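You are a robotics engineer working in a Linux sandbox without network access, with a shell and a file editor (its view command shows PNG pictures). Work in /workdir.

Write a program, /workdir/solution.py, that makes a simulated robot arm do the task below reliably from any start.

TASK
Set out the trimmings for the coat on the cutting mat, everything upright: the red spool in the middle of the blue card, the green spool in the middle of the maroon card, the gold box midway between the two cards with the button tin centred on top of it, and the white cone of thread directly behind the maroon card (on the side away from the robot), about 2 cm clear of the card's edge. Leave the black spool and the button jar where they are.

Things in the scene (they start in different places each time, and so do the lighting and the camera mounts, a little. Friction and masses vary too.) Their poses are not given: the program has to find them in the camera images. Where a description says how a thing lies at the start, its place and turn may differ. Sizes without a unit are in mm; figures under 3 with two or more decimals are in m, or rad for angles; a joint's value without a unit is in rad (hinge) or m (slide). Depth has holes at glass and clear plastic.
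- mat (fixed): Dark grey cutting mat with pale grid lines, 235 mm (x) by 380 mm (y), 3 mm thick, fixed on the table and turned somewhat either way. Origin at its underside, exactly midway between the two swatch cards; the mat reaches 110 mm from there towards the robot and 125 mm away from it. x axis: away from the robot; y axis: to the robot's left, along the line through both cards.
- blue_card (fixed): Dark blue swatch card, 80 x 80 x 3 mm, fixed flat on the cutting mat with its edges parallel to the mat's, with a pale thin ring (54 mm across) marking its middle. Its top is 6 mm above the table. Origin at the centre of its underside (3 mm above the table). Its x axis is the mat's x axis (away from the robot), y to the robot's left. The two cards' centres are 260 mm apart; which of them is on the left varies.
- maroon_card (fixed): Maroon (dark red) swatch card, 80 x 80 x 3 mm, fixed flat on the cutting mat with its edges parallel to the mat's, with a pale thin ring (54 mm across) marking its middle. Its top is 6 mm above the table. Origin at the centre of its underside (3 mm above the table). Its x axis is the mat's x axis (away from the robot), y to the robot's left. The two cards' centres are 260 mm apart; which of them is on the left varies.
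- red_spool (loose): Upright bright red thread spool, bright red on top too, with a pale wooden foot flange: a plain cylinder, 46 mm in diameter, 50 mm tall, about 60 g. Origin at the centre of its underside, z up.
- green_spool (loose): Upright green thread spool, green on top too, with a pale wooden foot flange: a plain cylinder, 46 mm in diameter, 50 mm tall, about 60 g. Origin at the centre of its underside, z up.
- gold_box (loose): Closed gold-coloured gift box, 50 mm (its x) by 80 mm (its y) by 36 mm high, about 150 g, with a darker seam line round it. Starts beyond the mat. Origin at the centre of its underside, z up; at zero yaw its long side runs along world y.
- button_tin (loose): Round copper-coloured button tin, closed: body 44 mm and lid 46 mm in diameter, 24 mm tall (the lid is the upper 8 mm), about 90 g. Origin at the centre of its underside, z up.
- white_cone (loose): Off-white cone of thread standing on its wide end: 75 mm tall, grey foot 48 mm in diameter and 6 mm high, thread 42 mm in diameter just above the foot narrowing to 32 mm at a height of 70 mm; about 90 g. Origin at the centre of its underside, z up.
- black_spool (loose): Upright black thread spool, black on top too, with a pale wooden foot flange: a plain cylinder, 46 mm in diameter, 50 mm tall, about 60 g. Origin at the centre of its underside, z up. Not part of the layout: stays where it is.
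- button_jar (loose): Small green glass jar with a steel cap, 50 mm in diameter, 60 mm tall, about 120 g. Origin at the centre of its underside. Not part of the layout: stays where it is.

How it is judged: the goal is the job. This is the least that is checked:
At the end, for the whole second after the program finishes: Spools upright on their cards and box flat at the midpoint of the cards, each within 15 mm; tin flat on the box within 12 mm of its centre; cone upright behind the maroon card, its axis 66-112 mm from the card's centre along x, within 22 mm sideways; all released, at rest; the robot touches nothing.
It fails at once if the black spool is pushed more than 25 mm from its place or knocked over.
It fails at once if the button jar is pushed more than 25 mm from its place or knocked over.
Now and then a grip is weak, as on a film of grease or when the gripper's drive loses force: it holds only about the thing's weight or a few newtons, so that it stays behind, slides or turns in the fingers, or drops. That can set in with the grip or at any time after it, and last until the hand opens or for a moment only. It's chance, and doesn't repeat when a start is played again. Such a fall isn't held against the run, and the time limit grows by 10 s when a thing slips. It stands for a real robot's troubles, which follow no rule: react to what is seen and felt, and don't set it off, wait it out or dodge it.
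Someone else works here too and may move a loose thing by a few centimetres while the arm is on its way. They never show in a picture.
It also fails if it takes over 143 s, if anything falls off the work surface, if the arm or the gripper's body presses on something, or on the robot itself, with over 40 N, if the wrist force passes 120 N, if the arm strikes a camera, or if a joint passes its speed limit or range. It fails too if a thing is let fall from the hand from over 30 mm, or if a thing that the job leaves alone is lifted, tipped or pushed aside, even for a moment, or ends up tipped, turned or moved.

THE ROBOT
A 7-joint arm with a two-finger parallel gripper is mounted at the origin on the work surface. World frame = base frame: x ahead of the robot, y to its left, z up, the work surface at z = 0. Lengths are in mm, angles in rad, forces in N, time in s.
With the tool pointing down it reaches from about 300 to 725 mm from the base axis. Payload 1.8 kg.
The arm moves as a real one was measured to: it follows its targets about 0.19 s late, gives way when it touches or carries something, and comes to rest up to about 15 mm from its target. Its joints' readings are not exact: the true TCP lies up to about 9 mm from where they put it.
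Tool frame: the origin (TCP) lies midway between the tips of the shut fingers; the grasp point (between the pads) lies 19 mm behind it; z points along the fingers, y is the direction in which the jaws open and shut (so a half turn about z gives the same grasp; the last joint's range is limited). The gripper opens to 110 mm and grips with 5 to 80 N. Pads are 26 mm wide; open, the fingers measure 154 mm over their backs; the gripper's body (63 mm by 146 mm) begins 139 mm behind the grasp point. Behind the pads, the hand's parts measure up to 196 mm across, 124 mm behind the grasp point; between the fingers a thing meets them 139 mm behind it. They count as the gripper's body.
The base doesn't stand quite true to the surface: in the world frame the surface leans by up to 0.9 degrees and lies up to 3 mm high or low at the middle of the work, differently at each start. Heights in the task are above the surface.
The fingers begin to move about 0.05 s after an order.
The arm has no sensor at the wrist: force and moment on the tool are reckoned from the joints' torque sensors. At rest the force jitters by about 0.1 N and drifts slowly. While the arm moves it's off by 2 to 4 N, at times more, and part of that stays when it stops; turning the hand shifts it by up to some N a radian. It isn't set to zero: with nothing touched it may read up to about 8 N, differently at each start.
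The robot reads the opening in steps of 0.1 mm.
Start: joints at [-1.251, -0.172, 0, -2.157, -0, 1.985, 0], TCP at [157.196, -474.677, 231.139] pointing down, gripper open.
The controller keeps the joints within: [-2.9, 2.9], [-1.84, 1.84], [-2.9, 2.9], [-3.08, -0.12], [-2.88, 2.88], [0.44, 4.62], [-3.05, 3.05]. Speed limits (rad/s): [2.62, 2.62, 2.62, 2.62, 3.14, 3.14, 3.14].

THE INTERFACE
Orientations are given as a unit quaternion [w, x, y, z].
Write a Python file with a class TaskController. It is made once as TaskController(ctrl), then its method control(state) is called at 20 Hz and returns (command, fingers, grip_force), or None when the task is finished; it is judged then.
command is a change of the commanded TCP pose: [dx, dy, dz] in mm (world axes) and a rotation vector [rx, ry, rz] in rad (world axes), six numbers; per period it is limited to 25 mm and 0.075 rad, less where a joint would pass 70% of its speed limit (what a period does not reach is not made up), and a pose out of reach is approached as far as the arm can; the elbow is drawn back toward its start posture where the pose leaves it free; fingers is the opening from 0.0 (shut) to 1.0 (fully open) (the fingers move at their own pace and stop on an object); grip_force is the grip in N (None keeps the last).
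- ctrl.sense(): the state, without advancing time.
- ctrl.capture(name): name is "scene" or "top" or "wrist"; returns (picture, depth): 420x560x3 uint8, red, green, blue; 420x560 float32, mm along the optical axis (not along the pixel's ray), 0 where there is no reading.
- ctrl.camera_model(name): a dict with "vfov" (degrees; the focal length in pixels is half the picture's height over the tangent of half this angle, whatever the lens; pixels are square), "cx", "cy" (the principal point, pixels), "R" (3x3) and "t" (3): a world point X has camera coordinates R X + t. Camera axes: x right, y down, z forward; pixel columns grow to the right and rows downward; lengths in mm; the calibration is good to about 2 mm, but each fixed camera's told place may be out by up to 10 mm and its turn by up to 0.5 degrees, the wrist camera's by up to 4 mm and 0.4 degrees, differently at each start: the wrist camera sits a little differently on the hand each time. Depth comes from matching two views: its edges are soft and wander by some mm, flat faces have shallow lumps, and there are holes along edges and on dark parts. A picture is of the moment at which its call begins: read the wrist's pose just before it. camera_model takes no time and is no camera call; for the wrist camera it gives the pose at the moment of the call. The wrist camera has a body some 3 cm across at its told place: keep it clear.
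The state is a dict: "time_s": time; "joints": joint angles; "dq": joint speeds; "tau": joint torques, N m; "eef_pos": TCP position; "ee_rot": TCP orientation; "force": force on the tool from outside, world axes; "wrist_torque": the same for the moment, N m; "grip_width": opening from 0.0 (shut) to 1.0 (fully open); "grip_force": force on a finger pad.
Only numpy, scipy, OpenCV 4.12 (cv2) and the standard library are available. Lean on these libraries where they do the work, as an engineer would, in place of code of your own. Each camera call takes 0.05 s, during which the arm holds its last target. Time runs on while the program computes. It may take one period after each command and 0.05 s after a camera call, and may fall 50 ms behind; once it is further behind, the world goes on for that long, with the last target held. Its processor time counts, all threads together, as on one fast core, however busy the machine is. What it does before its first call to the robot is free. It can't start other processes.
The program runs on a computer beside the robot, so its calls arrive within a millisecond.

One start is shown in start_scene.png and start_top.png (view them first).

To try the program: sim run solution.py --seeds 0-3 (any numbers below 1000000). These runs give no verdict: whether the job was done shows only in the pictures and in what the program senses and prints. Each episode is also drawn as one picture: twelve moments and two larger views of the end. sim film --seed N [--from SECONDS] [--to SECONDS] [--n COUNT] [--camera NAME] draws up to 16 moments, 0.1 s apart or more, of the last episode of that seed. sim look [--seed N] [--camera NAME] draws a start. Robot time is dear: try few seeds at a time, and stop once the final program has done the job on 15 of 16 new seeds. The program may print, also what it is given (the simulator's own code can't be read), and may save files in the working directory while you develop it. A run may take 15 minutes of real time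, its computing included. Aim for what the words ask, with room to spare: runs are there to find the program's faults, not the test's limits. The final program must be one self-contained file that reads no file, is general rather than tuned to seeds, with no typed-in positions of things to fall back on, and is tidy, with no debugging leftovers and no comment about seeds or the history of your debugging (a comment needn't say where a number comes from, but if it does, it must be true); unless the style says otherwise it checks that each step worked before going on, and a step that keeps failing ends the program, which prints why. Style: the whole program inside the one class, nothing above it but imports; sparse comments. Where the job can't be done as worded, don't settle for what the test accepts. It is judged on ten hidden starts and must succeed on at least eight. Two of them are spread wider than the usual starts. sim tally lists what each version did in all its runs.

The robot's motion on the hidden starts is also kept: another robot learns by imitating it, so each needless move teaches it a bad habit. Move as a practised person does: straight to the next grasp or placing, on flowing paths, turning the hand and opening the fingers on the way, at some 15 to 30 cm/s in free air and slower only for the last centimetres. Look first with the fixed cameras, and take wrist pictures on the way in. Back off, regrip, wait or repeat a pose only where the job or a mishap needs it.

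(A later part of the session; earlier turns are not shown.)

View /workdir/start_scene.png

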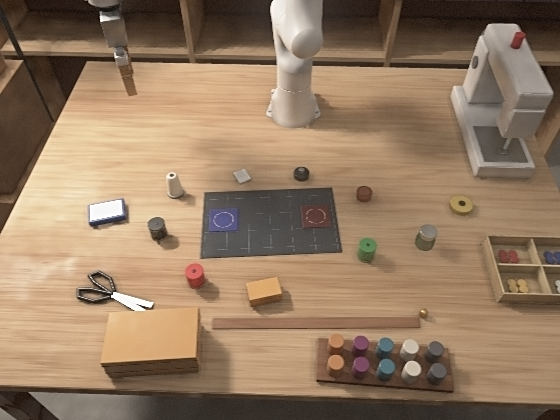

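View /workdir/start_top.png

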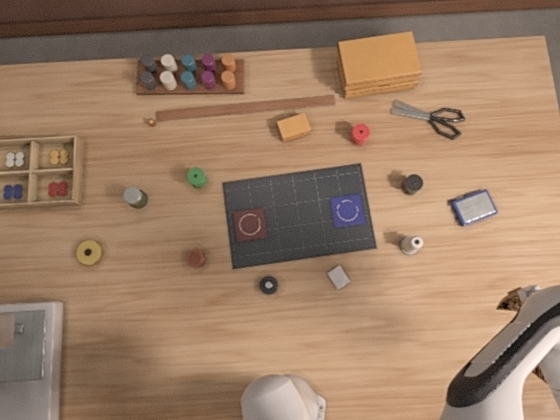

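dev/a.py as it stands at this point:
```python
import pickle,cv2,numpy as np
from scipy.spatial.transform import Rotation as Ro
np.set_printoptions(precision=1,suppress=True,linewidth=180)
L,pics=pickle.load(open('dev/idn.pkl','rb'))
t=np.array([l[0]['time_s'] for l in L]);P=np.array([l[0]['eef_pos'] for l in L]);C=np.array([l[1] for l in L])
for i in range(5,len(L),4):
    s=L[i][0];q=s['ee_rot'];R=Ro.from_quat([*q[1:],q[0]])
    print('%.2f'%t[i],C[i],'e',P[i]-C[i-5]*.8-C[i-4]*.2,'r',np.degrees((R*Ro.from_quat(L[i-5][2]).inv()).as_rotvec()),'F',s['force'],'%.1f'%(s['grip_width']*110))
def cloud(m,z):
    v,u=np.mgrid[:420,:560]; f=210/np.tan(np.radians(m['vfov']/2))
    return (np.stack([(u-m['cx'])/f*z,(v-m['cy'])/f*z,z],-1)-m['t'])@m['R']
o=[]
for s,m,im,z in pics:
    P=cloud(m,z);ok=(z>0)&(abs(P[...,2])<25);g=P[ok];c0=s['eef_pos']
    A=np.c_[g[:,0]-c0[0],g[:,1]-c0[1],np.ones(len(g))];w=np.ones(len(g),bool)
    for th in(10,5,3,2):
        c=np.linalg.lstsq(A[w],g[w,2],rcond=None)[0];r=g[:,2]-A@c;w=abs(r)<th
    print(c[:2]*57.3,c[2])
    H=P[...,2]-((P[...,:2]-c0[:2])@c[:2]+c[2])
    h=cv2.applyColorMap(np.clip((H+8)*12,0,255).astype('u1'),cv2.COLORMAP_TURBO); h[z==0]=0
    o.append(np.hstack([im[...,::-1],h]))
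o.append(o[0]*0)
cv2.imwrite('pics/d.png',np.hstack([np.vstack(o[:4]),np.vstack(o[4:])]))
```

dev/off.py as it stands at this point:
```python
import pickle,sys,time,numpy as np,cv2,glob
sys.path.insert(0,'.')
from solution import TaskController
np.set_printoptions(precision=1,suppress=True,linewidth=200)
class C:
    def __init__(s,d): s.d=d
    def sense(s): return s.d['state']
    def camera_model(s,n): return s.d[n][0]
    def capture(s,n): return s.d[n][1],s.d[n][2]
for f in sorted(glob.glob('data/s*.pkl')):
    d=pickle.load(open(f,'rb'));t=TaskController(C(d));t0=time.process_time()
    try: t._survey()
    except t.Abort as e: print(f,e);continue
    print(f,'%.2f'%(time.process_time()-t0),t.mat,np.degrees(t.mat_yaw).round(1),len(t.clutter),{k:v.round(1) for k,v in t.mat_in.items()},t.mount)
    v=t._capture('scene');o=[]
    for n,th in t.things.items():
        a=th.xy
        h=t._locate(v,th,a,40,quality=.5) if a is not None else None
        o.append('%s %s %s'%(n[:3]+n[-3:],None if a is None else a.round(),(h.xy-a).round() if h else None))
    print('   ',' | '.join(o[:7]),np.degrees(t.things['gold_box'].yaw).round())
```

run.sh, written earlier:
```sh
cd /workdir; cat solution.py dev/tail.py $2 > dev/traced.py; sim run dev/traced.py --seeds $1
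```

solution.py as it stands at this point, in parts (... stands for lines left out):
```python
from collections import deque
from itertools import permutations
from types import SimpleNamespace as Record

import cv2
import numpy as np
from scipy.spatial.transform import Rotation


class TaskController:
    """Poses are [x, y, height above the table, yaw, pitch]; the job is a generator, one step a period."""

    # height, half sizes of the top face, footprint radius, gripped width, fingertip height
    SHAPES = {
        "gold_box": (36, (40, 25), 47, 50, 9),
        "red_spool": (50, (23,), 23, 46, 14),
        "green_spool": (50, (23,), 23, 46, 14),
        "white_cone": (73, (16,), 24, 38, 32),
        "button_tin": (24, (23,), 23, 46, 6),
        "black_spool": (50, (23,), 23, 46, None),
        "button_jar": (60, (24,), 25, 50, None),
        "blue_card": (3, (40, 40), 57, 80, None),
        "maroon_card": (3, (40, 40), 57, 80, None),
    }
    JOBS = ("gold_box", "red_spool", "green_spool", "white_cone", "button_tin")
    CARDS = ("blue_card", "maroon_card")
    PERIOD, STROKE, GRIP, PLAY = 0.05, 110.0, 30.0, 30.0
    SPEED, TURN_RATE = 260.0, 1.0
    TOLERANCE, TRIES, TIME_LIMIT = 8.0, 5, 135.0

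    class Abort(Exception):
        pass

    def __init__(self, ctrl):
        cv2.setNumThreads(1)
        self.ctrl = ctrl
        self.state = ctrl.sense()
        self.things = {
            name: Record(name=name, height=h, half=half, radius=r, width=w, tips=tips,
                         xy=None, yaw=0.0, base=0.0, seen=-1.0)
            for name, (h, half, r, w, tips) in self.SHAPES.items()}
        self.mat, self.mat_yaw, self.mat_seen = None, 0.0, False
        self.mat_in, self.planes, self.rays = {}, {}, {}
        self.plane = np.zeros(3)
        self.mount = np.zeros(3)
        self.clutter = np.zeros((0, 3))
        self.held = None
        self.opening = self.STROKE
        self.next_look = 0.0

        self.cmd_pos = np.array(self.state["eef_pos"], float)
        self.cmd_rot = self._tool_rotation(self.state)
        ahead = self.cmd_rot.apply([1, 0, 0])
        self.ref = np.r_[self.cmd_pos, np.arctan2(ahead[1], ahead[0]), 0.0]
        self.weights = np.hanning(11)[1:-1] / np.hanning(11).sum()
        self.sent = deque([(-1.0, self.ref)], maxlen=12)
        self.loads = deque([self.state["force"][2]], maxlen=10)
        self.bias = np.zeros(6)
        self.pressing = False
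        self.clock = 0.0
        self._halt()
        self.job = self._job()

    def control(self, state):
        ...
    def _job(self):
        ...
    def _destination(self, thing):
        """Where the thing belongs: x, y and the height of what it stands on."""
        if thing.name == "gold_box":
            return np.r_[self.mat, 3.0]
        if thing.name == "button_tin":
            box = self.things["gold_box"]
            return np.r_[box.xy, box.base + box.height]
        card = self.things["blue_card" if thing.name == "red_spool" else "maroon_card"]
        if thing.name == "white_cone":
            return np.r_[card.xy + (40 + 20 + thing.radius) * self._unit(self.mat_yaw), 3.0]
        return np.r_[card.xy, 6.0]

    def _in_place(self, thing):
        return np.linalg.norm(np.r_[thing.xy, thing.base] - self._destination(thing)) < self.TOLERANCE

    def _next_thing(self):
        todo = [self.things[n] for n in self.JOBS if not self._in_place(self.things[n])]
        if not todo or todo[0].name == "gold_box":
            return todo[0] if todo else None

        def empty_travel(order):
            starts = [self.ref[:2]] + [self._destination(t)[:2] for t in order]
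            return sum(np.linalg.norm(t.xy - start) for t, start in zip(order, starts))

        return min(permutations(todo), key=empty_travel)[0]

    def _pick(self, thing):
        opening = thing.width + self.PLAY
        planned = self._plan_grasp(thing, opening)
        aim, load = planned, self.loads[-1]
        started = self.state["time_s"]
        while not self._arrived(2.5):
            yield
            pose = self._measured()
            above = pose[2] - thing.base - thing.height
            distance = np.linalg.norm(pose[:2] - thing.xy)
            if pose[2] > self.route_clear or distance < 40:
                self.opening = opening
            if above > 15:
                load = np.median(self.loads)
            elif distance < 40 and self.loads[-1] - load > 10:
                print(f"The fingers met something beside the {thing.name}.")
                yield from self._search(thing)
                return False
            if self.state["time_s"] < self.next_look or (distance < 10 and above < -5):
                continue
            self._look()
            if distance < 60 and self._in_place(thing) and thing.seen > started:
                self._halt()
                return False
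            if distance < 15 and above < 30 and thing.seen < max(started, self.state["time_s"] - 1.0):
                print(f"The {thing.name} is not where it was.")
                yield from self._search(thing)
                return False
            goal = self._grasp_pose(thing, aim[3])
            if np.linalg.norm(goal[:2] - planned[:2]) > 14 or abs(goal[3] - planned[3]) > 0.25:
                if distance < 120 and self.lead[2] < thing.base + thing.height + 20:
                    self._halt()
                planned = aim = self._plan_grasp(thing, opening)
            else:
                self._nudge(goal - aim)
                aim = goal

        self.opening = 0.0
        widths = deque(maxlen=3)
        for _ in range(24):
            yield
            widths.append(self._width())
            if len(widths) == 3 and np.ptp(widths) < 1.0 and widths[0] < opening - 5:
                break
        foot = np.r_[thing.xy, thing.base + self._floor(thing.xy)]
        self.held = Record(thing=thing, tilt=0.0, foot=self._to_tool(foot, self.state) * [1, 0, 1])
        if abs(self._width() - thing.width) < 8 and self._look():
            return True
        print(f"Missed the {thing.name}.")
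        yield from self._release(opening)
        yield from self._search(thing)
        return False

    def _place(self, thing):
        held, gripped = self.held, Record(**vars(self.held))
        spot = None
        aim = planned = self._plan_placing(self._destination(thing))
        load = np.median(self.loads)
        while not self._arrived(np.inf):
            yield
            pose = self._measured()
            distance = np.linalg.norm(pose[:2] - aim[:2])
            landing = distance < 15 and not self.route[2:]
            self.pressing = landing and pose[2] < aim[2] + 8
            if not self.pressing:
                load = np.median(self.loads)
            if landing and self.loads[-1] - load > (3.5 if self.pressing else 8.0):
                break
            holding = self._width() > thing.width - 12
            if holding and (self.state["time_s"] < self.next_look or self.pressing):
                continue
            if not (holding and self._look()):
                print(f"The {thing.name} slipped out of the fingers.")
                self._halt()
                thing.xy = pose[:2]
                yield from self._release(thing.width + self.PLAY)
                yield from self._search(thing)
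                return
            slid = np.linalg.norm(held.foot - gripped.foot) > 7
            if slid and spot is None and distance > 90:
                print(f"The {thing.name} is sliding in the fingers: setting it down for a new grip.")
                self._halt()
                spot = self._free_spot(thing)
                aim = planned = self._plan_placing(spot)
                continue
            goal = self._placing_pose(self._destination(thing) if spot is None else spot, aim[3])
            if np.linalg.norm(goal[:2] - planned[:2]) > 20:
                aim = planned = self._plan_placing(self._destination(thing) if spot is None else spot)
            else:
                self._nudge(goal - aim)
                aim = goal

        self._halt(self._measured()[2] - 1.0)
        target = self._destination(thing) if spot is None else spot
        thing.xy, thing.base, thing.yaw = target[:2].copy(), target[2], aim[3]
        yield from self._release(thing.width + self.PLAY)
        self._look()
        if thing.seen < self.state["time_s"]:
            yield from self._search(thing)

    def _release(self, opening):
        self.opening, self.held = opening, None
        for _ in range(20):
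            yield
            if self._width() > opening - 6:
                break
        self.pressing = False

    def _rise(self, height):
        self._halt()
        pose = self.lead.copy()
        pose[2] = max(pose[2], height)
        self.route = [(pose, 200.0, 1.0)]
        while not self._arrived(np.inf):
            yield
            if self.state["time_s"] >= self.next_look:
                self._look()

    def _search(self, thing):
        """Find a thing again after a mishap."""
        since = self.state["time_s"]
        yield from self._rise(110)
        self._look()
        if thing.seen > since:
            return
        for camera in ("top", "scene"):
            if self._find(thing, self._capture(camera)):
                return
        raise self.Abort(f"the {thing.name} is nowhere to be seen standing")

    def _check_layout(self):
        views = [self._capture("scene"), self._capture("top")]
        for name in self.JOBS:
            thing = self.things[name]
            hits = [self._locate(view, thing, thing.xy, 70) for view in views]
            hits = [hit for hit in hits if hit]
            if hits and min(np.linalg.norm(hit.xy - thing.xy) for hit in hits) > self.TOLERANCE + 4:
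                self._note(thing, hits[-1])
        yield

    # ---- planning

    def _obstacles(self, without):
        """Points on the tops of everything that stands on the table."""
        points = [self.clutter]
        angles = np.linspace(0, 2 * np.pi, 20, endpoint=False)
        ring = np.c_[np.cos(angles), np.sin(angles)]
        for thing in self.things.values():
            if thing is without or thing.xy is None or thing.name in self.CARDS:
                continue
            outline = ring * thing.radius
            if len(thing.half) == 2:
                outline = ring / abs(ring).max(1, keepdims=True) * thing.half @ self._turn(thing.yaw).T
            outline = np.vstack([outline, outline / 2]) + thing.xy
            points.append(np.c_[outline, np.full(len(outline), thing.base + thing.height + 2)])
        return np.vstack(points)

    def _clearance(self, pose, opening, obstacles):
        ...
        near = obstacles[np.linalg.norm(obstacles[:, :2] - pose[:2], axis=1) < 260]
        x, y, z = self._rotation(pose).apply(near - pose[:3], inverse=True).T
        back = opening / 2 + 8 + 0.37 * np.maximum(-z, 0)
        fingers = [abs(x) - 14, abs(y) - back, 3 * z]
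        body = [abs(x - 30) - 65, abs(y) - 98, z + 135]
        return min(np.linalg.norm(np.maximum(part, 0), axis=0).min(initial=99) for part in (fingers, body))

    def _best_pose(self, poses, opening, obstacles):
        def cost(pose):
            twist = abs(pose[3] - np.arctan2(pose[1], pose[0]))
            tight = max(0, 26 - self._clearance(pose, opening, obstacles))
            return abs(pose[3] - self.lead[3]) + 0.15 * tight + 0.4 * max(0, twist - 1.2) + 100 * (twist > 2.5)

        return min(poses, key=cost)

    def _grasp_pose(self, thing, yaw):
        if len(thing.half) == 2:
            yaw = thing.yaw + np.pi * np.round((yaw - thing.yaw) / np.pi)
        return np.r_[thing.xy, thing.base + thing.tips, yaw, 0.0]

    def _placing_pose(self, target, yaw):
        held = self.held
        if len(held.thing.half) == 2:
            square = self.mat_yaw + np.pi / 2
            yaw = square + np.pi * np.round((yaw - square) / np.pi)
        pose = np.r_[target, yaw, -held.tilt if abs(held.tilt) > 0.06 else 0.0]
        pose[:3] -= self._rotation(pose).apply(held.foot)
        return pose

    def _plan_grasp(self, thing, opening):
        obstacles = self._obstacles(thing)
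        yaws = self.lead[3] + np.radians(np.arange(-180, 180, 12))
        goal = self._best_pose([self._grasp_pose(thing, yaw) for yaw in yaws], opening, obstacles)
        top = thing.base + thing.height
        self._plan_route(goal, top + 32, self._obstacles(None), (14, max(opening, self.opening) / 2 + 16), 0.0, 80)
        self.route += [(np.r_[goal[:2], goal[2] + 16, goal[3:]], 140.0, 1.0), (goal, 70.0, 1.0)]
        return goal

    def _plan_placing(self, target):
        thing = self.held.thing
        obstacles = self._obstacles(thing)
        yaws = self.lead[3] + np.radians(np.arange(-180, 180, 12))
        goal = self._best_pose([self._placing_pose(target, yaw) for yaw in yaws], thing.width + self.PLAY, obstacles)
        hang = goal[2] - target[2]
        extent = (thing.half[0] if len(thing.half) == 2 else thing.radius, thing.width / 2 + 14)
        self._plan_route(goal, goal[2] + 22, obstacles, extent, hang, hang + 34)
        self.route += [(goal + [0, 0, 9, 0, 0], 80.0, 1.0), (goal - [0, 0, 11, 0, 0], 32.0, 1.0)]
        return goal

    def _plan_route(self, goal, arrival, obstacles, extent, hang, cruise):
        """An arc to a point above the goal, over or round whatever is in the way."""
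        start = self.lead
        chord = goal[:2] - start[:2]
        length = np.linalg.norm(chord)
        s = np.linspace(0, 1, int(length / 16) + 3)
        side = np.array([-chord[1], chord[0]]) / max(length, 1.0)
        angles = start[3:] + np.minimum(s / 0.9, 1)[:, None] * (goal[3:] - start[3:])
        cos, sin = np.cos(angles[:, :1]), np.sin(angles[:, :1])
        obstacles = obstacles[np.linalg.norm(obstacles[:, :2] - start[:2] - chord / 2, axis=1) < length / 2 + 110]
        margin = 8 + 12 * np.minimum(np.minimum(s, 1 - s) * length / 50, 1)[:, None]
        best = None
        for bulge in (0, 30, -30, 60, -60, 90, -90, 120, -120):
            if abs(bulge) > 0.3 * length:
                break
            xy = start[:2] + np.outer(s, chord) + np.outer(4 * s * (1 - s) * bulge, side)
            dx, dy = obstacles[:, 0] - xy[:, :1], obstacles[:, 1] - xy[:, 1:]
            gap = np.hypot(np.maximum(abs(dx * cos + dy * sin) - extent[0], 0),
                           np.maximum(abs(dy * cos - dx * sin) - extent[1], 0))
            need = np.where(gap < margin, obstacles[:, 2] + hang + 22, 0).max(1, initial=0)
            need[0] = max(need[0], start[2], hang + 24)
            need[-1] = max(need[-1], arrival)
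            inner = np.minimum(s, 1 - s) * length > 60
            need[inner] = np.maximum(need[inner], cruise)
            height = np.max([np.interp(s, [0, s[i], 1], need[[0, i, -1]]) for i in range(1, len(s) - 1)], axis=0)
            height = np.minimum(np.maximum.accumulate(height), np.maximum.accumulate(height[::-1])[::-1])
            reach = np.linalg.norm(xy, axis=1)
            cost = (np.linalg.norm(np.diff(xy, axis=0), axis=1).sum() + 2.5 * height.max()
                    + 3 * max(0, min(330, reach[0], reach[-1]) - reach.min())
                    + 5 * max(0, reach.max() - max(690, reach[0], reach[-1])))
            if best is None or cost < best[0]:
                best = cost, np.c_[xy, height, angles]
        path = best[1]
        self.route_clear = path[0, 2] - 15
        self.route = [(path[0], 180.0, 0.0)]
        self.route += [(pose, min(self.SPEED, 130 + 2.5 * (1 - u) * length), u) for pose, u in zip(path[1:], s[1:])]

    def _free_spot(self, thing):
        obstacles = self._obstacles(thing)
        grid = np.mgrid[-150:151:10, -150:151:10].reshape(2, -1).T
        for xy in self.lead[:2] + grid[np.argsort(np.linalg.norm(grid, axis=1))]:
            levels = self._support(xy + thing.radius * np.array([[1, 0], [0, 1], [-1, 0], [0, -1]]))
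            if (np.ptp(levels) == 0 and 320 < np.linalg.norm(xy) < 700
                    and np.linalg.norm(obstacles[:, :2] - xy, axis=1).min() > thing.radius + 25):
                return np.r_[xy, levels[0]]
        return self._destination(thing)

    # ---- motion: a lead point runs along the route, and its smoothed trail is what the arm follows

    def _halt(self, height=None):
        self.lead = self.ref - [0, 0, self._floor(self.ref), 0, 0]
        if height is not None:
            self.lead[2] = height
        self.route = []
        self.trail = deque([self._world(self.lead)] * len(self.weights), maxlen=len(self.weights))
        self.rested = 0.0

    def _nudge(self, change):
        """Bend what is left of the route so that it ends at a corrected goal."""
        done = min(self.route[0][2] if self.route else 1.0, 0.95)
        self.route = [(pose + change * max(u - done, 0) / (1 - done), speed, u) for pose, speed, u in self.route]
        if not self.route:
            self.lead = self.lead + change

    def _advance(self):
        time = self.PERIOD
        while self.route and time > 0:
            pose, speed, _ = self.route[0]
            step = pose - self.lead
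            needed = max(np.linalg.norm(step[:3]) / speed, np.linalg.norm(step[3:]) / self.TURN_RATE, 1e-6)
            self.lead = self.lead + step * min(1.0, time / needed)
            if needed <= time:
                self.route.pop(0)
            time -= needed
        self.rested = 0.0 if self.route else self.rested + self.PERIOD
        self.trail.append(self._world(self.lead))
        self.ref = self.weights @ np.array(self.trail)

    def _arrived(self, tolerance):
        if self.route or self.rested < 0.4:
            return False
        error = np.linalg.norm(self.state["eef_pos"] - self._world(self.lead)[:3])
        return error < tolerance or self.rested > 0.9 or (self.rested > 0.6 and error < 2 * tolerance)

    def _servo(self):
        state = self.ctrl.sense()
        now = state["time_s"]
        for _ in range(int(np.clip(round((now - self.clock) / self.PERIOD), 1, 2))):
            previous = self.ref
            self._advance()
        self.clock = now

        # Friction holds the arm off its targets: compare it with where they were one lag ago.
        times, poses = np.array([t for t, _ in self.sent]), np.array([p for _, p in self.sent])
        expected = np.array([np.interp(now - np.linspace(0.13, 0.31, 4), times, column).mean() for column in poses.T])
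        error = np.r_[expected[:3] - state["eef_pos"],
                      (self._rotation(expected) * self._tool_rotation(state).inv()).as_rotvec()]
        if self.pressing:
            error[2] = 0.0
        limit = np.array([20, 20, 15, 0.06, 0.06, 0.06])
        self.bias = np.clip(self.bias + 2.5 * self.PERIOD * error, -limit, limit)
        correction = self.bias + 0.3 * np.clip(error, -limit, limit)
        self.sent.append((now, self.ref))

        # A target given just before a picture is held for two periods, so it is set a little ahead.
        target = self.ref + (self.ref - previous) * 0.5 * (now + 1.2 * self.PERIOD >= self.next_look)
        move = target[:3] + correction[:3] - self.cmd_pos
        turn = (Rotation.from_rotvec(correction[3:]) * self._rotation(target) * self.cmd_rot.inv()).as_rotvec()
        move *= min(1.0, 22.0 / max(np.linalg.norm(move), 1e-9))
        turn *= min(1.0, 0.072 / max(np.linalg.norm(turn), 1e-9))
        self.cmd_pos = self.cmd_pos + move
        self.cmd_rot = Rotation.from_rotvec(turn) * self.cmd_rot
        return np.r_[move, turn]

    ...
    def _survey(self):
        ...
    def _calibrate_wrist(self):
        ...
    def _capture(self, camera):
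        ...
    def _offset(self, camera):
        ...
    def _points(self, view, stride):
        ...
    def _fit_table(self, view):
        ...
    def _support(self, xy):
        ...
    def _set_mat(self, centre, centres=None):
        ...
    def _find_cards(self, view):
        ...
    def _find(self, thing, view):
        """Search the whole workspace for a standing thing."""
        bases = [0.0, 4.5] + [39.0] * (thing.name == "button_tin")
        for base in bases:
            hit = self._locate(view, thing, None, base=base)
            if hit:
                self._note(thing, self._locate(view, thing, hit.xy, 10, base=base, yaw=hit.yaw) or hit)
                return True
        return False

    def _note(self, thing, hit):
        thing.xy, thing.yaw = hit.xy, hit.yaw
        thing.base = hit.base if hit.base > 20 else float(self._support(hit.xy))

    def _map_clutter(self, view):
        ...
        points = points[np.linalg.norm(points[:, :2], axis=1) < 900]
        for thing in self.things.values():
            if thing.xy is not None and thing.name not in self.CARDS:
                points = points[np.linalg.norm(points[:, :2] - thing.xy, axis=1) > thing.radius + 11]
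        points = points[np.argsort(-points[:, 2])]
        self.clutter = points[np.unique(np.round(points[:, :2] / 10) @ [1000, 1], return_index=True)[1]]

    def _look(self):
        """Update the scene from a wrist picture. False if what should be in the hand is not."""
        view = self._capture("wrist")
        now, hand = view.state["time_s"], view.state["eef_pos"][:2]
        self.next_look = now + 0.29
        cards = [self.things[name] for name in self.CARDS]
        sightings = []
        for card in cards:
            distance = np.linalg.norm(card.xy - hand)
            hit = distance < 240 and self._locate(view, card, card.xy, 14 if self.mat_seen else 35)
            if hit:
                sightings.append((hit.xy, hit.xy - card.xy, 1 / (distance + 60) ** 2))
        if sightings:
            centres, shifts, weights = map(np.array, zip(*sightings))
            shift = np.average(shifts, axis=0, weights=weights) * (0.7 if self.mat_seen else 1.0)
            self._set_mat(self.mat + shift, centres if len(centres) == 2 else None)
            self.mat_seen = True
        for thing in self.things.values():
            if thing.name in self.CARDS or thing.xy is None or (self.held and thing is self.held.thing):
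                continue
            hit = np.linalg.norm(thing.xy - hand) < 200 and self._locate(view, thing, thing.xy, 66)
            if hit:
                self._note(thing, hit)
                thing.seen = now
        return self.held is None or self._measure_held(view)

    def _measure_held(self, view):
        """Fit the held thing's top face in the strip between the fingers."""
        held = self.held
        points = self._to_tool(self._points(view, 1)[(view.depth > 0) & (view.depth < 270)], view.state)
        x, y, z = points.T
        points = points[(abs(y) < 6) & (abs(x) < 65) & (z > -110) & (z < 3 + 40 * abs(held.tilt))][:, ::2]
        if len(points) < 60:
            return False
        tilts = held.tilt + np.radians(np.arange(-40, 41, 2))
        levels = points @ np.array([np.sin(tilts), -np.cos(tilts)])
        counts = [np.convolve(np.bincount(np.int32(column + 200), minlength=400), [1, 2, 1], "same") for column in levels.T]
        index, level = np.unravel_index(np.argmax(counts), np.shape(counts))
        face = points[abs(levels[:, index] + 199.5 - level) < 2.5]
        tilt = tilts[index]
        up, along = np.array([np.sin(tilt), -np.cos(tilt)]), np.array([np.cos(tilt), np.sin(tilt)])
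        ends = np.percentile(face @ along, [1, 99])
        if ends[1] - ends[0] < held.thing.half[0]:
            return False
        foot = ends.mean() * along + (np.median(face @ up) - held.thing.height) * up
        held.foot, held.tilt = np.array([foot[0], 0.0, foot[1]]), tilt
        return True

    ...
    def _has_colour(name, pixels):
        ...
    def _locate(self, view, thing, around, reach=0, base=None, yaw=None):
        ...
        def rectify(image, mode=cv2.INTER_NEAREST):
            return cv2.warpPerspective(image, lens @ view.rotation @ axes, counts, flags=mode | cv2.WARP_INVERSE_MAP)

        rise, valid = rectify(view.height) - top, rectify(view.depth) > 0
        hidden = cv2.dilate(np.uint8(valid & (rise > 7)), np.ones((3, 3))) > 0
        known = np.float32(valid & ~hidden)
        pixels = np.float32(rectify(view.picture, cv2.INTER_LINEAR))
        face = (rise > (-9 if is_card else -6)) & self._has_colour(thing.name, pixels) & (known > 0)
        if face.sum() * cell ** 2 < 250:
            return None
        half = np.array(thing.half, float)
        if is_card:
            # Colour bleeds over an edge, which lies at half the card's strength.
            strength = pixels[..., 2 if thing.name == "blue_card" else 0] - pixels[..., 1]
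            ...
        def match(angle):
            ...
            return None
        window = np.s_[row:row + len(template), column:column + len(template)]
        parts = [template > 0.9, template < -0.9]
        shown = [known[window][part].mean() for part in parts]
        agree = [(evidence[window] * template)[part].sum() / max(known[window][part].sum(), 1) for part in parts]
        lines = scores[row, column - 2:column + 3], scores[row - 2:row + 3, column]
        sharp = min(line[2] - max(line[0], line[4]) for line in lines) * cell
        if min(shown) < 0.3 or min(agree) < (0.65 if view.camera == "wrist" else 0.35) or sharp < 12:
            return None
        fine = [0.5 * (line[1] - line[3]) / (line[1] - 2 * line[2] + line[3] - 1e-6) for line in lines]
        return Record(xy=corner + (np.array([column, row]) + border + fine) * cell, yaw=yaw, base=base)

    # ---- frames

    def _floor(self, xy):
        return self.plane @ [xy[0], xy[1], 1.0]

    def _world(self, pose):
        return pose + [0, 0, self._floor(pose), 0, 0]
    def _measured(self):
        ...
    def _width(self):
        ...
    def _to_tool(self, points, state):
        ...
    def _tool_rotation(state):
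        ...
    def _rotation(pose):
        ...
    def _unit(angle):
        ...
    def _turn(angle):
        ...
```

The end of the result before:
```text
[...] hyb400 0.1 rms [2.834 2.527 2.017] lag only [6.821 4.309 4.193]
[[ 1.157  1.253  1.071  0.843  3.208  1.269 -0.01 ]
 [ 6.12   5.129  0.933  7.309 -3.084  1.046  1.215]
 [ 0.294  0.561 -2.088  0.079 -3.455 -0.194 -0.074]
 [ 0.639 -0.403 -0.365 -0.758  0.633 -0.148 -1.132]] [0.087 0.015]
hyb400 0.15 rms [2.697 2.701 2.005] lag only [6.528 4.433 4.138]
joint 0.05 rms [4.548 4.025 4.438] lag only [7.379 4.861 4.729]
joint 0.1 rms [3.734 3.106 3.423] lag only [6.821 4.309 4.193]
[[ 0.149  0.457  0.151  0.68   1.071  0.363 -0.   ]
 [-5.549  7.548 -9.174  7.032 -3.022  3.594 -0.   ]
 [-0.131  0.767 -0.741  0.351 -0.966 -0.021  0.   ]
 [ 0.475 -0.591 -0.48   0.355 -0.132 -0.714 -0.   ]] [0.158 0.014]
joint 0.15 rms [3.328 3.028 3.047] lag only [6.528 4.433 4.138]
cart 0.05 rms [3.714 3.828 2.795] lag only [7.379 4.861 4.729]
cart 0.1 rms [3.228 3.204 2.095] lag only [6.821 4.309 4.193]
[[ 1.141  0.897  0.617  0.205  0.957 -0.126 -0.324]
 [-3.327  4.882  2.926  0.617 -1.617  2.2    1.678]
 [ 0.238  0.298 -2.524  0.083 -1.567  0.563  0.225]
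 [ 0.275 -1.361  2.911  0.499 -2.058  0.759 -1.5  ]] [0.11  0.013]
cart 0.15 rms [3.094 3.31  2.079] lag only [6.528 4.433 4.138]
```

```bash
cd /workdir; cat > dev/fit2.py <<'E'
import pickle,numpy as np
from scipy.optimize import least_squares
np.set_printoptions(precision=3,suppress=True,linewidth=200)
data=pickle.load(open('dev/fitdata.pkl','rb'))
Kq=np.array([40,30,50,25,35,25,10.])
def res(p,d):
    Fc,Dv,cv,ca,e,kx,kr=p[:7],p[7:14],p[14],p[15],p[16],p[17],p[18];o=[]
    for t,ts,P,C,Js,dq,ddq,ok in data:
        Cd=np.array([np.interp(t-d,ts,c) for c in C.T]).T
        K=np.diag(Kq)+Js.transpose(0,2,1)@np.diag([kx]*3+[kr]*3)@Js;Cm=(Js@np.linalg.inv(K))[:,:3]*1e3
        v=(Js@dq[...,None])[:,:3,0]*1e3;a=(Js@ddq[...,None])[:,:3,0]*1e3
        f=(Cm@(Fc*np.tanh(dq/e)+Dv*dq)[...,None])[...,0]+cv*v+ca*a
        o.append((Cd-P-f)[ok].ravel())
    return np.concatenate(o)
p0=np.r_[[1.5]*4,[.8]*3,[4]*4,[1]*3,.1,.014,.02,750,15]
for d in(.1,.125,.15):
    r=least_squares(lambda p:np.r_[res(p,d),(p-p0)*np.r_[[8]*7,[3]*7,0,0,0,.2,3]],p0,bounds=(np.r_[[0]*16,.005,100,1],np.inf),x_scale=p0)
    print(d,res(r.x,d).reshape(-1,3).std(0),r.x)
E
python3 dev/fit2.py
```

```text
0.1 [2.963 2.596 2.344] [  1.427   1.749   1.251   1.785   3.512   0.992   0.     10.091   6.197   2.092  11.585   0.      5.227   3.418   0.09    0.015   0.005 683.672   7.162]
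0.125 [2.856 2.581 2.2  ] [  1.19    1.631   0.99    1.707   3.578   0.905   0.      8.394   6.277   1.832  11.083   0.      5.403   3.573   0.074   0.012   0.005 690.578   7.062]
0.15 [2.834 2.705 2.173] [  0.946   1.508   0.725   1.621   3.635   0.814   0.      6.695   6.353   1.578  10.542   0.      5.572   3.702   0.057   0.009   0.005 695.038   7.024]
```

```bash
cd /workdir; python3 - <<'E'
s=open('solution.py').read()
def between(a,b,new):
    global s
    i=s.index(a); j=s.index(b,i); s=s[:i]+new+s[j:]
def rep(a,b):
    global s
    assert s.count(a)==1,(a,s.count(a)); s=s.replace(a,b)

rep('''    TOLERANCE, TRIES, TIME_LIMIT = 8.0, 5, 135.0
''','''    TRIES, TIME_LIMIT = 5, 135.0
    # Links as (a, d, quarter turns of twist); stiffness, friction and damping of the joints' servos.
    LINKS = ((0, 0.333, 0), (0, 0, -1), (0, 0.316, 1), (0.0825, 0, 1), (-0.0825, 0.384, -1), (0, 0, 1), (0.088, 0, 1))
    JOINT_STIFFNESS = np.diag([40.0, 30, 50, 25, 35, 25, 10])
    TOOL_STIFFNESS = np.diag([700.0, 700, 700, 7, 7, 7])
    FRICTION = np.array([1.2, 1.6, 1.0, 1.7, 2.0, 0.9, 0.0])
    DAMPING = np.array([8.4, 6.3, 1.8, 11.0, 0.0, 5.4, 3.6])
''')
rep("xy=None, yaw=0.0, base=0.0, seen=-1.0)","xy=None, yaw=0.0, base=0.0, seen=-1.0, lying=False, placed=False)")
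rep('''        self.sent = deque(''','''        self.recent = deque([self.ref] * 3, maxlen=3)
        self.sent = deque(''')

between("    def _in_place(","    def _release(",'''    def _in_place(self, thing):
        """A thing once accepted gets a wider margin, since it is seen from further off afterwards."""
        target = self._destination(thing)
        limit = 7.5 if not thing.placed else 10.0 if thing.name == "button_tin" else 12.0
        return not thing.lying and abs(thing.base - target[2]) < 5 and np.linalg.norm(thing.xy - target[:2]) < limit

    def _blocker(self, thing):
        """The thing that has to go before this one can be brought to its place."""
        target, tin = self._destination(thing), self.things["button_tin"]
        if thing.name == "gold_box" and tin.base > 20:
            return tin
        for other in (self.things[name] for name in self.JOBS):
            if other is thing or (thing is tin and other.name == "gold_box"):
                continue
            if np.linalg.norm(other.xy - target[:2]) < thing.radius + other.radius + 8 + 20 * other.lying:
                return other
        return None

    def _next_thing(self):
        for name in self.JOBS:
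            self.things[name].placed = self._in_place(self.things[name])
        todo = [self.things[name] for name in self.JOBS if not self.things[name].placed]
        if not todo:
            return None

        def empty_travel(order):
            starts = [self.ref[:2]] + [self._destination(t)[:2] for t in order]
            return sum(np.linalg.norm(t.xy - start) for t, start in zip(order, starts))

        thing = todo[0] if todo[0].name == "gold_box" else min(permutations(todo), key=empty_travel)[0]
        return self._blocker(thing) or thing

    def _pick(self, thing):
        opening, started = thing.width + self.PLAY, self.state["time_s"]
        aim = planned = self._plan_grasp(thing, opening)
        room = self._clearance(aim, opening, self._obstacles(thing))
        load, was_lying, in_the_way = self.loads[-1], thing.lying, self._in_place(thing)
        while not self._arrived(3.0):
            yield
            now, position = self.state["time_s"], self._measured()
            above = position[2] - thing.base - (2 * thing.radius if thing.lying else thing.height)
            distance = np.linalg.norm(position[:2] - aim[:2])
            if position[2] > self.route_clear or distance < 40:
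                self.opening = opening
            if above > 15:
                load = np.median(self.loads)
            elif distance < 40 and self.loads[-1] - load > 12:
                print(f"The fingers met something at the {thing.name}.")
                yield from self._rise(110)
                yield from self._search(thing)
                return False
            if now < self.next_look or (distance < 10 and above < -12):
                continue
            self._look()
            if thing.seen > started and self._in_place(thing) and not in_the_way:
                self._halt()
                return False
            if distance < 15 and above < 30 and thing.seen < now - 1.3:
                print(f"The {thing.name} is not where it was.")
                self._halt()
                yield from self._search(thing)
                return False
            goal = self._grasp_pose(thing, aim[3], abs(aim[4]))
            moved = np.linalg.norm(goal[:2] - (planned if distance < 120 else aim)[:2]) > 14
            crowded = self._clearance(goal, opening, self._obstacles(thing)) < min(room - 8, 10)
            if moved or crowded or abs(goal[3] - aim[3]) > 0.25 or thing.lying != was_lying:
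                if distance < 120 and self.lead[2] < position[2] - above + 20:
                    self._halt()
                aim = planned = self._plan_grasp(thing, opening)
                room, was_lying = self._clearance(aim, opening, self._obstacles(thing)), thing.lying
            else:
                self._nudge(goal - aim)
                aim = goal
                planned = planned if distance < 120 else goal

        self.opening = 0.0
        for _ in range(24):
            width = self._width()
            yield
            if abs(width - self._width()) < 1.5 and width < opening - 8:
                break
        self.held = self._expected_hold(thing)
        if abs(self._width() - thing.width) < 10 and self._look():
            return True
        print(f"Missed the {thing.name}.")
        yield from self._release(opening)
        yield from self._search(thing)
        return False

    def _expected_hold(self, thing):
        axis, foot = np.array([0.0, 0.0, 1.0]), np.r_[thing.xy, thing.base]
        if thing.lying:
            axis = np.r_[self._unit(thing.yaw), 0.0]
            foot += [0, 0, thing.radius] - axis * thing.height / 2
        x, _, z = self._tool_rotation(self.state).apply(axis, inverse=True)
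        foot = self._to_tool(foot + [0, 0, self._floor(foot)], self.state)
        return Record(thing=thing, tilt=np.arctan2(x, -z), foot=foot * [1, 0, 1])

    def _place(self, thing):
        held, gripped = self.held, self.held.foot
        early = thing.name == "button_tin" and not self.things["gold_box"].placed
        spot = self._free_spot(thing) if early or self._blocker(thing) else None

        def target():
            return self._destination(thing) if spot is None else spot

        aim = self._plan_placing(target())
        load = np.median(self.loads)
        while not self._arrived(np.inf):
            yield
            position = self._measured()
            distance = np.linalg.norm(position[:2] - aim[:2])
            landing = distance < 15 and len(self.route) <= 2
            self.pressing = landing and position[2] < aim[2] + 8
            if not self.pressing:
                load = np.median(self.loads)
            if landing and self.loads[-1] - load > (4.0 if self.pressing else 9.0):
                break
            holding = self._width() > thing.width - 14
            if holding and (self.state["time_s"] < self.next_look or self.pressing):
                continue
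            holding = holding and self._look()
            foot = position + self._tool_rotation(self.state).apply(held.foot)
            slid = np.linalg.norm(held.foot - gripped) > 7
            grounded = abs(held.tilt) < 0.15 and foot[2] < self._support(foot[:2]) + 4
            if not holding or (slid and grounded and not landing):
                print(f"The {thing.name} slipped.")
                self._halt()
                thing.xy, thing.base, thing.lying = foot[:2], 3.0, False
                yield from self._release(thing.width + self.PLAY)
                yield from self._search(thing)
                return
            if slid and spot is None and distance > 90:
                print(f"The {thing.name} is sliding in the fingers: setting it down for a new grip.")
                self._halt()
                spot = self._free_spot(thing)
                aim = self._plan_placing(spot)
                continue
            goal = self._placing_pose(target(), aim[3])
            if np.linalg.norm(goal[:2] - aim[:2]) > 15 and distance < 120:
                aim = self._plan_placing(target())
            else:
                self._nudge(goal - aim)
                aim = goal

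        self._halt(self._measured())
        thing.xy, thing.base, thing.yaw, thing.lying = target()[:2].copy(), target()[2], aim[3], False
        yield from self._release(thing.width + self.PLAY)
        yield from self._search(thing)

''')
rep("if self._width() > opening - 6:","if self._width() > opening - 12:")
between("    def _search(","    def _check_layout(",'''    def _search(self, thing):
        """See where a thing is: from where the hand is, from higher up, then with the fixed cameras."""
        since = self.state["time_s"]
        self._look()
        if thing.seen < since:
            yield from self._rise(120)
        for _ in range(4):
            if thing.seen >= since:
                return
            views = [self._capture("top"), self._capture("scene")]
            if any(self._find(thing, view) for view in views):
                return
            self._look()
            for view in [self.wrist_view] + views:
                hit = self._locate_lying(view, thing, 400)
                if hit:
                    print(f"The {thing.name} lies on its side.")
                    self._note(thing, hit)
                    return
            yield from self._rise(self.lead[2] + 50)
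        raise self.Abort(f"the {thing.name} cannot be found, or lies in a way that cannot be put right")

''')
between("    def _check_layout(","    # ---- planning",'''    def _check_layout(self):
        views = [self._capture("scene"), self._capture("top")]
        for thing in (self.things[name] for name in self.JOBS):
            hits = [hit for hit in (self._locate(view, thing, thing.xy, 70) for view in views) if hit]
            if hits and min(np.linalg.norm(hit.xy - thing.xy) for hit in hits) > 13:
                self._note(thing, hits[-1])
            elif not hits and any(self._is_bare(view, thing) for view in views):
                thing.base = 3.0
                yield from self._search(thing)

''')
rep('''            outline = ring * thing.radius
''','''            outline = ring * (thing.radius + 20 * thing.lying)
''')
rep("thing.base + thing.height + 2)])","thing.base + max(thing.height, 46 * thing.lying) + 2)])")
between("    def _best_pose(","    def _placing_pose(",'''    def _best_pose(self, poses, opening, obstacles):
        def cost(pose):
            twist = abs(pose[3] - np.arctan2(pose[1], pose[0]))
            tight = max(0, 26 - self._clearance(pose, opening, obstacles))
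            total = abs(pose[3] - self.lead[3]) + 0.15 * tight + 0.4 * max(0, twist - 1.2) + 100 * (twist > 2.5)
            if abs(pose[4]) > 0.3:
                wrist = np.linalg.norm(pose[:2] + 350 * np.sin(pose[4]) * self._unit(pose[3]))
                total += 0.04 * max(0, 400 - wrist, wrist - 680) + 5 * max(0, twist - 2) + 3 * abs(abs(pose[4]) - 0.8)
            return total

        return min(poses, key=cost)

    def _grasp_pose(self, thing, yaw, lean):
        """A lying thing is taken slantwise from its top end, so that tipping the hand over stands it up."""
        halves = np.round((yaw - thing.yaw) / np.pi)
        if thing.lying or len(thing.half) == 2:
            yaw = thing.yaw + np.pi * halves
        if thing.lying:
            xy = thing.xy - 8 * np.sin(lean) * self._unit(thing.yaw)
            return np.r_[xy, thing.base + 15.0, yaw, lean * (-1) ** halves]
        return np.r_[thing.xy, thing.base + thing.tips, yaw, 0.0]

''')
between("    def _plan_grasp(","    def _plan_route(",'''    def _plan_grasp(self, thing, opening):
        yaws = self.lead[3] + np.radians(np.arange(-180, 180, 90 if thing.lying or len(thing.half) == 2 else 12))
        poses = [self._grasp_pose(thing, yaw, lean) for yaw in yaws for lean in (0.8, 0.6, 0.4)[:1 + 2 * thing.lying]]
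        goal = self._best_pose(poses, opening, self._obstacles(thing))
        top = thing.base + (2 * thing.radius if thing.lying else thing.height)
        self._plan_route(goal, top + 32, self._obstacles(None), (14, max(opening, self.opening) / 2 + 16), 0.0, 80)
        if self.route or self.lead[2] > goal[2] + 16:
            self.route.append((goal + [0, 0, 16, 0, 0], 140.0, 1.0))
        self.route.append((goal, 70.0, 1.0))
        return goal

    def _plan_placing(self, target):
        thing = self.held.thing
        obstacles = self._obstacles(thing)
        yaws = self.lead[3] + np.radians(np.arange(-180, 180, 12))
        goal = self._best_pose([self._placing_pose(target, yaw) for yaw in yaws], thing.width + self.PLAY, obstacles)
        hang = goal[2] - target[2]
        extent = (thing.half[0] if len(thing.half) == 2 else thing.radius, thing.width / 2 + 14)
        if abs(goal[4] - self.lead[4]) > 0.3:
            hang, extent = 45.0, (50, extent[1])
        self._plan_route(goal, target[2] + hang + 24, obstacles, extent, hang, hang + 34)
        if self.route or self.lead[2] > goal[2] + 9:
            self.route.append((goal + [0, 0, 9, 0, 0], 70.0, 1.0))
        self.route.append((goal - [0, 0, 11, 0, 0], 30.0, 1.0))
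        return goal

''')
rep('''        s = np.linspace(0, 1, int(length / 16) + 3)
''','''        self.route, self.route_clear = [], 0.0
        if length < 9 and np.linalg.norm(goal[3:] - start[3:]) < 0.2:
            return
        s = np.linspace(0, 1, int(length / 16) + 3)
''')
between("    def _free_spot(","    # ---- motion",'''    def _free_spot(self, thing):
        """The nearest level place with room to stand the held thing."""
        others = [self.things[name] for name in self.JOBS if name != thing.name]
        obstacles = self._obstacles(thing)[:, :2]
        wanted = np.array([self._destination(other)[:2] for other in others])
        below = self.lead[:2] + self._rotation(self.lead).apply(self.held.foot)[:2]
        grid = np.mgrid[-240:241:12, -240:241:12].reshape(2, -1).T
        for xy in below + grid[np.argsort(np.linalg.norm(grid, axis=1))]:
            levels = self._support(xy + thing.radius * np.array([[1, 0], [0, 1], [-1, 0], [0, -1]]))
            if (np.ptp(levels) == 0 and 320 < np.linalg.norm(xy) < 720
                    and np.linalg.norm(obstacles - xy, axis=1).min() > thing.radius + 20
                    and np.linalg.norm(wanted - xy, axis=1).min() > thing.radius + 58):
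                return np.r_[xy, levels[0]]
        raise self.Abort(f"there is no room to set the {thing.name} down")

''')
between("    def _halt(","    def _nudge(",'''    def _halt(self, position=None):
        self.lead = self.ref - [0, 0, self._floor(self.ref), 0, 0]
        if position is not None:
            self.lead[:3] = position
            self.ref = self._world(self.lead)
        self.route = []
        self.trail = deque([self.ref] * len(self.weights), maxlen=len(self.weights))
        self.recent = deque([self.ref] * 3, maxlen=3)
        self.rested = 0.0

''')
rep("        self.recent = deque([self.ref] * 3, maxlen=3)\n        self.sent","        self.sent")
rep('''        self.ref = self.weights @ np.array(self.trail)
''','''        self.ref = self.weights @ np.array(self.trail)
        self.recent.append(self.ref)
''')
between("    def _servo(","        move = target",'''    def _drag(self, state):
        """How far the target must lead for the arm to overcome its friction, damping and inertia."""
        old, middle, new = self.recent
        rate = (new - old) / (2 * self.PERIOD)
        frame, origin, columns = np.eye(3), np.zeros(3), []
        for (a, d, twist), angle in zip(self.LINKS, state["joints"]):
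            origin = origin + a * frame[:, 0]
            frame = frame @ Rotation.from_euler("XZ", [twist * np.pi / 2, angle]).as_matrix()
            origin = origin + d * frame[:, 2]
            columns.append(np.r_[np.cross(frame[:, 2], state["eef_pos"] / 1000 - origin), frame[:, 2]])
        jacobian = np.transpose(columns)
        velocity = np.r_[rate[:3] / 1000, rate[4] * self._unit(middle[3] + np.pi / 2), rate[3]]
        free = np.array([1, 1, 0.4, 1, 1, 1, 1])
        speeds = free * (np.linalg.pinv(jacobian * free, 0.02) @ velocity)
        torques = self.FRICTION * np.tanh(speeds / 0.015) + self.DAMPING * speeds
        stiffness = self.JOINT_STIFFNESS + jacobian.T @ self.TOOL_STIFFNESS @ jacobian
        inertia = 0.009 * (old - 2 * middle + new)[:3] / self.PERIOD ** 2
        return 1000 * jacobian[:3] @ np.linalg.solve(stiffness, torques) + np.clip(inertia, -12, 12)

    def _servo(self):
        state = self.ctrl.sense()
        now = state["time_s"]
        for _ in range(int(np.clip(round((now - self.clock) / self.PERIOD), 1, 2))):
            self._advance()
        self.clock = now

        # What error remains is taken against where the arm was told to be one lag ago.
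        times, poses = np.array([t for t, _ in self.sent]), np.array([p for _, p in self.sent])
        expected = np.array([np.interp(now - 0.19, times, column) for column in poses.T])
        error = np.r_[expected[:3] - state["eef_pos"],
                      (self._rotation(expected) * self._tool_rotation(state).inv()).as_rotvec()]
        if self.pressing:
            error[2] = 0.0
        error = np.clip(error, -self.LIMIT / 3, self.LIMIT / 3)
        gain = 2.5 / (1 + np.linalg.norm(self.recent[2][:3] - self.recent[1][:3]) / 5)
        self.bias = np.clip(self.bias + gain * self.PERIOD * error, -self.LIMIT, self.LIMIT)
        correction = self.bias + 0.5 * error + np.r_[self._drag(state), 0, 0, 0]
        self.sent.append((now, self.ref))

        # A target given just before a picture is held for two periods, so it is set a little ahead.
        target = self.ref + (self.ref - self.recent[1]) * 0.5 * (now + 1.2 * self.PERIOD >= self.next_look)
''')
rep("    FRICTION = ","    LIMIT = np.array([25, 25, 25, 0.1, 0.1, 0.1])\n    FRICTION = ")
rep("min(1.0, 22.0 /","min(1.0, 24.0 /")
rep("        thing.xy, thing.yaw = hit.xy, hit.yaw\n","        thing.xy, thing.yaw, thing.lying = hit.xy, hit.yaw, hit.lying\n")
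rep("yaw=yaw, base=base)\n\n    # ---- frames",'''yaw=yaw, base=base, lying=False)

    def _locate_lying(self, view, thing, reach):
        """A round thing on its side: its axis is the direction in which its back does not curve."""
        if len(thing.half) == 2:
            return None
        points = self._points(view, 1)[..., :2] + view.offset
        hand = cv2.dilate(np.uint8((view.height > 62) & (view.depth > 0)), np.ones((5, 5))) > 0
        mask = (view.depth > 0) & (view.height > 26) & ~hand
        mask[mask] = np.linalg.norm(points[mask] - thing.xy, axis=1) < reach
        mask[mask] = cKDTree(self._obstacles(thing)[:, :2]).query(points[mask], distance_upper_bound=9)[0] > 9
        count, labels, stats, _ = cv2.connectedComponentsWithStats(np.uint8(mask))
        for label in 1 + np.argsort(-stats[1:, cv2.CC_STAT_AREA])[:6]:
            blob = labels == label
            xy, z, pixels = points[blob], view.height[blob], np.float32(view.picture[blob])
            coloured = self._has_colour(thing.name, pixels)
            if len(z) < 60 or coloured.mean() < 0.5:
                continue
            middle = xy[z > np.percentile(z, 50)].mean(0)
            x, y = (xy - middle).T
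            terms = np.c_[x * x, 2 * x * y, y * y, x, y, np.ones(len(x))]
            good = np.hypot(x, y) < max(14, 0.36 * thing.height)
            for _ in range(3):
                fit = np.linalg.lstsq(terms[good], z[good], rcond=None)[0]
                good = abs(terms @ fit - z) < 2.5
            bends, (across, axis) = np.linalg.eigh([fit[:2], fit[1:3]])[0], np.linalg.eigh([fit[:2], fit[1:3]])[1].T
            if not -0.07 < bends[0] < -0.012 or abs(bends[1]) > 0.5 * abs(bends[0]):
                continue
            middle = middle - across * (fit[3:5] @ across) / (2 * bends[0])
            along, aside = (xy - middle) @ axis, (xy - middle) @ across
            back = (abs(aside) < 9) & (z > fit[5] + along * (fit[3:5] @ axis) - 7)
            if back.sum() < 20:
                continue
            ends = np.percentile(along[back], [1, 99])
            if abs(ends[1] - ends[0] - thing.height) > 14:
                continue
            if thing.name.endswith("spool"):
                strength = pixels[:, 0] - pixels[:, 1]
                strength = abs(strength - np.median(strength[coloured])) / pixels.sum(1)
                rim = (abs(aside) < 14) & (abs(along - ends.mean()) > thing.height / 2 - 7)
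                upward = -np.sign(np.sum((strength * np.sign(along - ends.mean()))[rim]))
            else:
                upward = np.sign(fit[3:5] @ axis) * (-1 if thing.name == "white_cone" else 1)
            top = axis * (upward or 1)
            return Record(xy=middle + axis * ends.mean(), yaw=np.arctan2(top[1], top[0]), base=0.0, lying=True)
        return None

    def _is_bare(self, view, thing):
        """Whether the camera sees clean through the place where the thing's top should be."""
        xy = thing.xy - view.offset
        point = view.rotation @ (np.r_[xy, view.plane @ np.r_[xy, 1] + thing.base + thing.height] - view.origin)
        column, row = np.int32(view.focal * point[:2] / point[2] + view.centre)
        patch = np.s_[row - 3:row + 4, column - 3:column + 4]
        heights = view.height[patch][view.depth[patch] > 0]
        return len(heights) > 30 and heights.max() < thing.base + thing.height - 15

    # ---- frames''')
rep("from scipy.spatial.transform","from scipy.spatial import cKDTree\nfrom scipy.spatial.transform")
rep('''        bases = [0.0, 4.5] + [39.0] * (thing.name == "button_tin")
        for base in bases:
''','''        box = self.things["gold_box"]
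        for base in (0.0, 4.5, 39.0):
''')
rep('''            if hit:
                self._note(thing, self._locate''','''            if hit and (base < 20 or (box.xy is not None and np.linalg.norm(hit.xy - box.xy) < box.radius)):
                self._note(thing, self._locate''')
between("    def _look(","    def _measure_held(",'''    def _look(self):
        """Update the scene from a wrist picture. False if what should be in the hand is not."""
        view = self.wrist_view = self._capture("wrist")
        now, hand = view.state["time_s"], view.state["eef_pos"][:2]
        self.next_look = now + 0.29
        cards, loose = [], []
        for thing in self.things.values():
            if thing.xy is None or (self.held and thing is self.held.thing):
                continue
            distance = np.linalg.norm(thing.xy - hand)
            if thing.name in self.CARDS:
                hit = distance < 240 and self._locate(view, thing, thing.xy, 16 if self.mat_seen else 35)
                cards += [(hit.xy, hit.xy - thing.xy, 1 / (distance + 60) ** 2)] if hit else []
            elif distance < 200:
                hit = self._locate(view, thing, thing.xy, 66)
                if not hit and thing.lying and distance < 120:
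                    hit = self._locate_lying(view, thing, 110)
                loose += [(thing, hit)] if hit else []

        # The arm's error changes from place to place, so the whole map follows what is seen nearby.
        steps = [hit.xy - thing.xy for thing, hit in loose if thing.seen > now - 0.7 and not thing.lying]
        steps = [step for step in steps if np.linalg.norm(step) < 7]
        if cards:
            centres, steps, weights = map(np.array, zip(*cards))
            self._set_mat(self.mat + np.average(steps, axis=0, weights=weights), centres if len(cards) == 2 else None)
            self.mat_seen = True
        elif steps:
            self._set_mat(self.mat + np.median(steps, axis=0))
        for thing, hit in loose:
            self._note(thing, hit)
            thing.seen = now
        return self.held is None or self._measure_held(view)

''')
rep('''        tilt = tilts[index]
''','''        tilt = tilts[index]
        tilt += -np.polyfit(face @ [np.cos(tilt), np.sin(tilt)], face @ [np.sin(tilt), -np.cos(tilt)], 1)[0]
        tilt = tilt if abs(tilt) > 0.06 else 0.0
''')
rep("-held.tilt if abs(held.tilt) > 0.06 else 0.0]","-held.tilt]")
rep("(-9 if is_card else -6)","(-9 if is_card else -5 if view.camera == \"wrist\" else -6)")
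rep("        self.held = None\n        self.opening = self.STROKE","        self.held = self.wrist_view = None\n        self.opening = self.STROKE")
rep("        self.clock = 0.0\n","        self.clock = self.route_clear = 0.0\n")
rep("if min(shown) < 0.3 or","if min(shown) < (0.22 if is_card else 0.3) or")
open('solution.py','w').write(s)
E
sed -i 's/t-\.22/t-.19/' dev/l.py; python3 dev/off.py | grep -c golbox; rm data/pic_* ; mkdir -p old; mv data/run_* old/; sh dev/run.sh 2-3
```

```text
0
seed 2: ran (32.26 s, 0.26 s of it while the program computed)
  peaks (forces smoothed over 0.04 s; joint_speed as a share of its limit): {'wrist_N': 8.59, 'joint_speed': 0.39}; upsets: ['red_spool was moved 19 mm at 18.5 s']
  printed:
    Done: everything is in its place.
    run 441_-48 cpu max 0.119
    4.31 PICKED gold_box True [669.7 -22.4] err [ 1.8 -1.2 -2.6] w 48.1 foot [-2.5  0.   6.4] 0.0
    6.36 PLACED gold_box off [-0.8 -2.   0. ] seen 6.4
    9.51 PICKED button_tin True [ 534.5 -449.2] err [ 0.  -0.5  0.1] w 42.2 foot [-0.9  0.   5.6] 0.0
    12.21 PLACED button_tin off [ 0.6 -3.1  0. ] seen 12.2
    14.76 PICKED green_spool True [ 580.7 -255.9] err [ 1.   0.7 -1.7] w 43.5 foot [-0.2  0.  11.7] 0.0
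    17.51 PLACED green_spool off [-1.1 -3.   0. ] seen 17.5
    20.21 PICKED red_spool True [366.5 314.7] err [-1.2  2.4 -0.9] w 43.6 foot [ 0.4  0.  12.3] 0.0
    23.61 PLACED red_spool off [ 2.2 -1.3  0. ] seen 23.6
    26.31 PICKED white_cone True [ 391.4 -422.3] err [-0.  -0.5 -1. ] w 32.5 foot [-3.1  0.  27.8] 0.0
    29.71 PLACED white_cone off [ 0.7 -4.7  0. ] seen 29.7
seed 3: ran (31.94 s, 0.24 s of it while the program computed)
  peaks (forces smoothed over 0.04 s; joint_speed as a share of its limit): {'wrist_N': 8.65, 'joint_speed': 0.47}; upsets: ['red_spool was moved 25 mm at 0.7 s']
  printed:
    Done: everything is in its place.
    run 478_10 cpu max 0.154
    4.25 PICKED gold_box True [676.7 -28.1] err [ 1.6 -1.1 -2.1] w 48.2 foot [-2.1  0.   7. ] 0.0
    6.15 PLACED gold_box off [-0.8 -3.9  0. ] seen 6.2
    9.35 PICKED red_spool True [ 320.1 -342.8] err [-2.2 -1.7 -0.6] w 43.4 foot [-2.4  0.  12.8] 0.0
    11.70 PLACED red_spool off [-1.9  0.4  0. ] seen 11.7
    14.20 PICKED white_cone True [ 553.1 -287.9] err [ 1.  -0.4 -0.8] w 33.3 foot [-2.5  0.  28.8] 0.0
    17.10 PLACED white_cone off [-1.6 -3.2  0. ] seen 17.1
    19.80 PICKED button_tin True [560.4 414.3] err [ 0.5  0.1 -0.6] w 42.1 foot [-1.1  0.   5. ] 0.0
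    22.75 PLACED button_tin off [2.5 0.  0. ] seen 22.8
    25.85 PICKED green_spool True [ 603.9 -360.9] err [ 1.7  0.1 -1.9] w 43.4 foot [-1.1  0.  11.8] 0.0
    29.30 PLACED green_spool off [ 3.3 -2.2  0. ] seen 29.3
seed 2 drawn, picture: /workdir/pics/film_19_2.png
seed 3 drawn, picture: /workdir/pics/film_19_3.png
2 run
Traceback (most recent call last):
  File "/workdir/dev/off.py", line 18, in <module>
    h=t._locate(v,th,a,40,quality=.5) if a is not None else None
      ~~~~~~~~~^^^^^^^^^^^^^^^^^^^^^^
TypeError: TaskController._locate() got an unexpected keyword argument 'quality'
```

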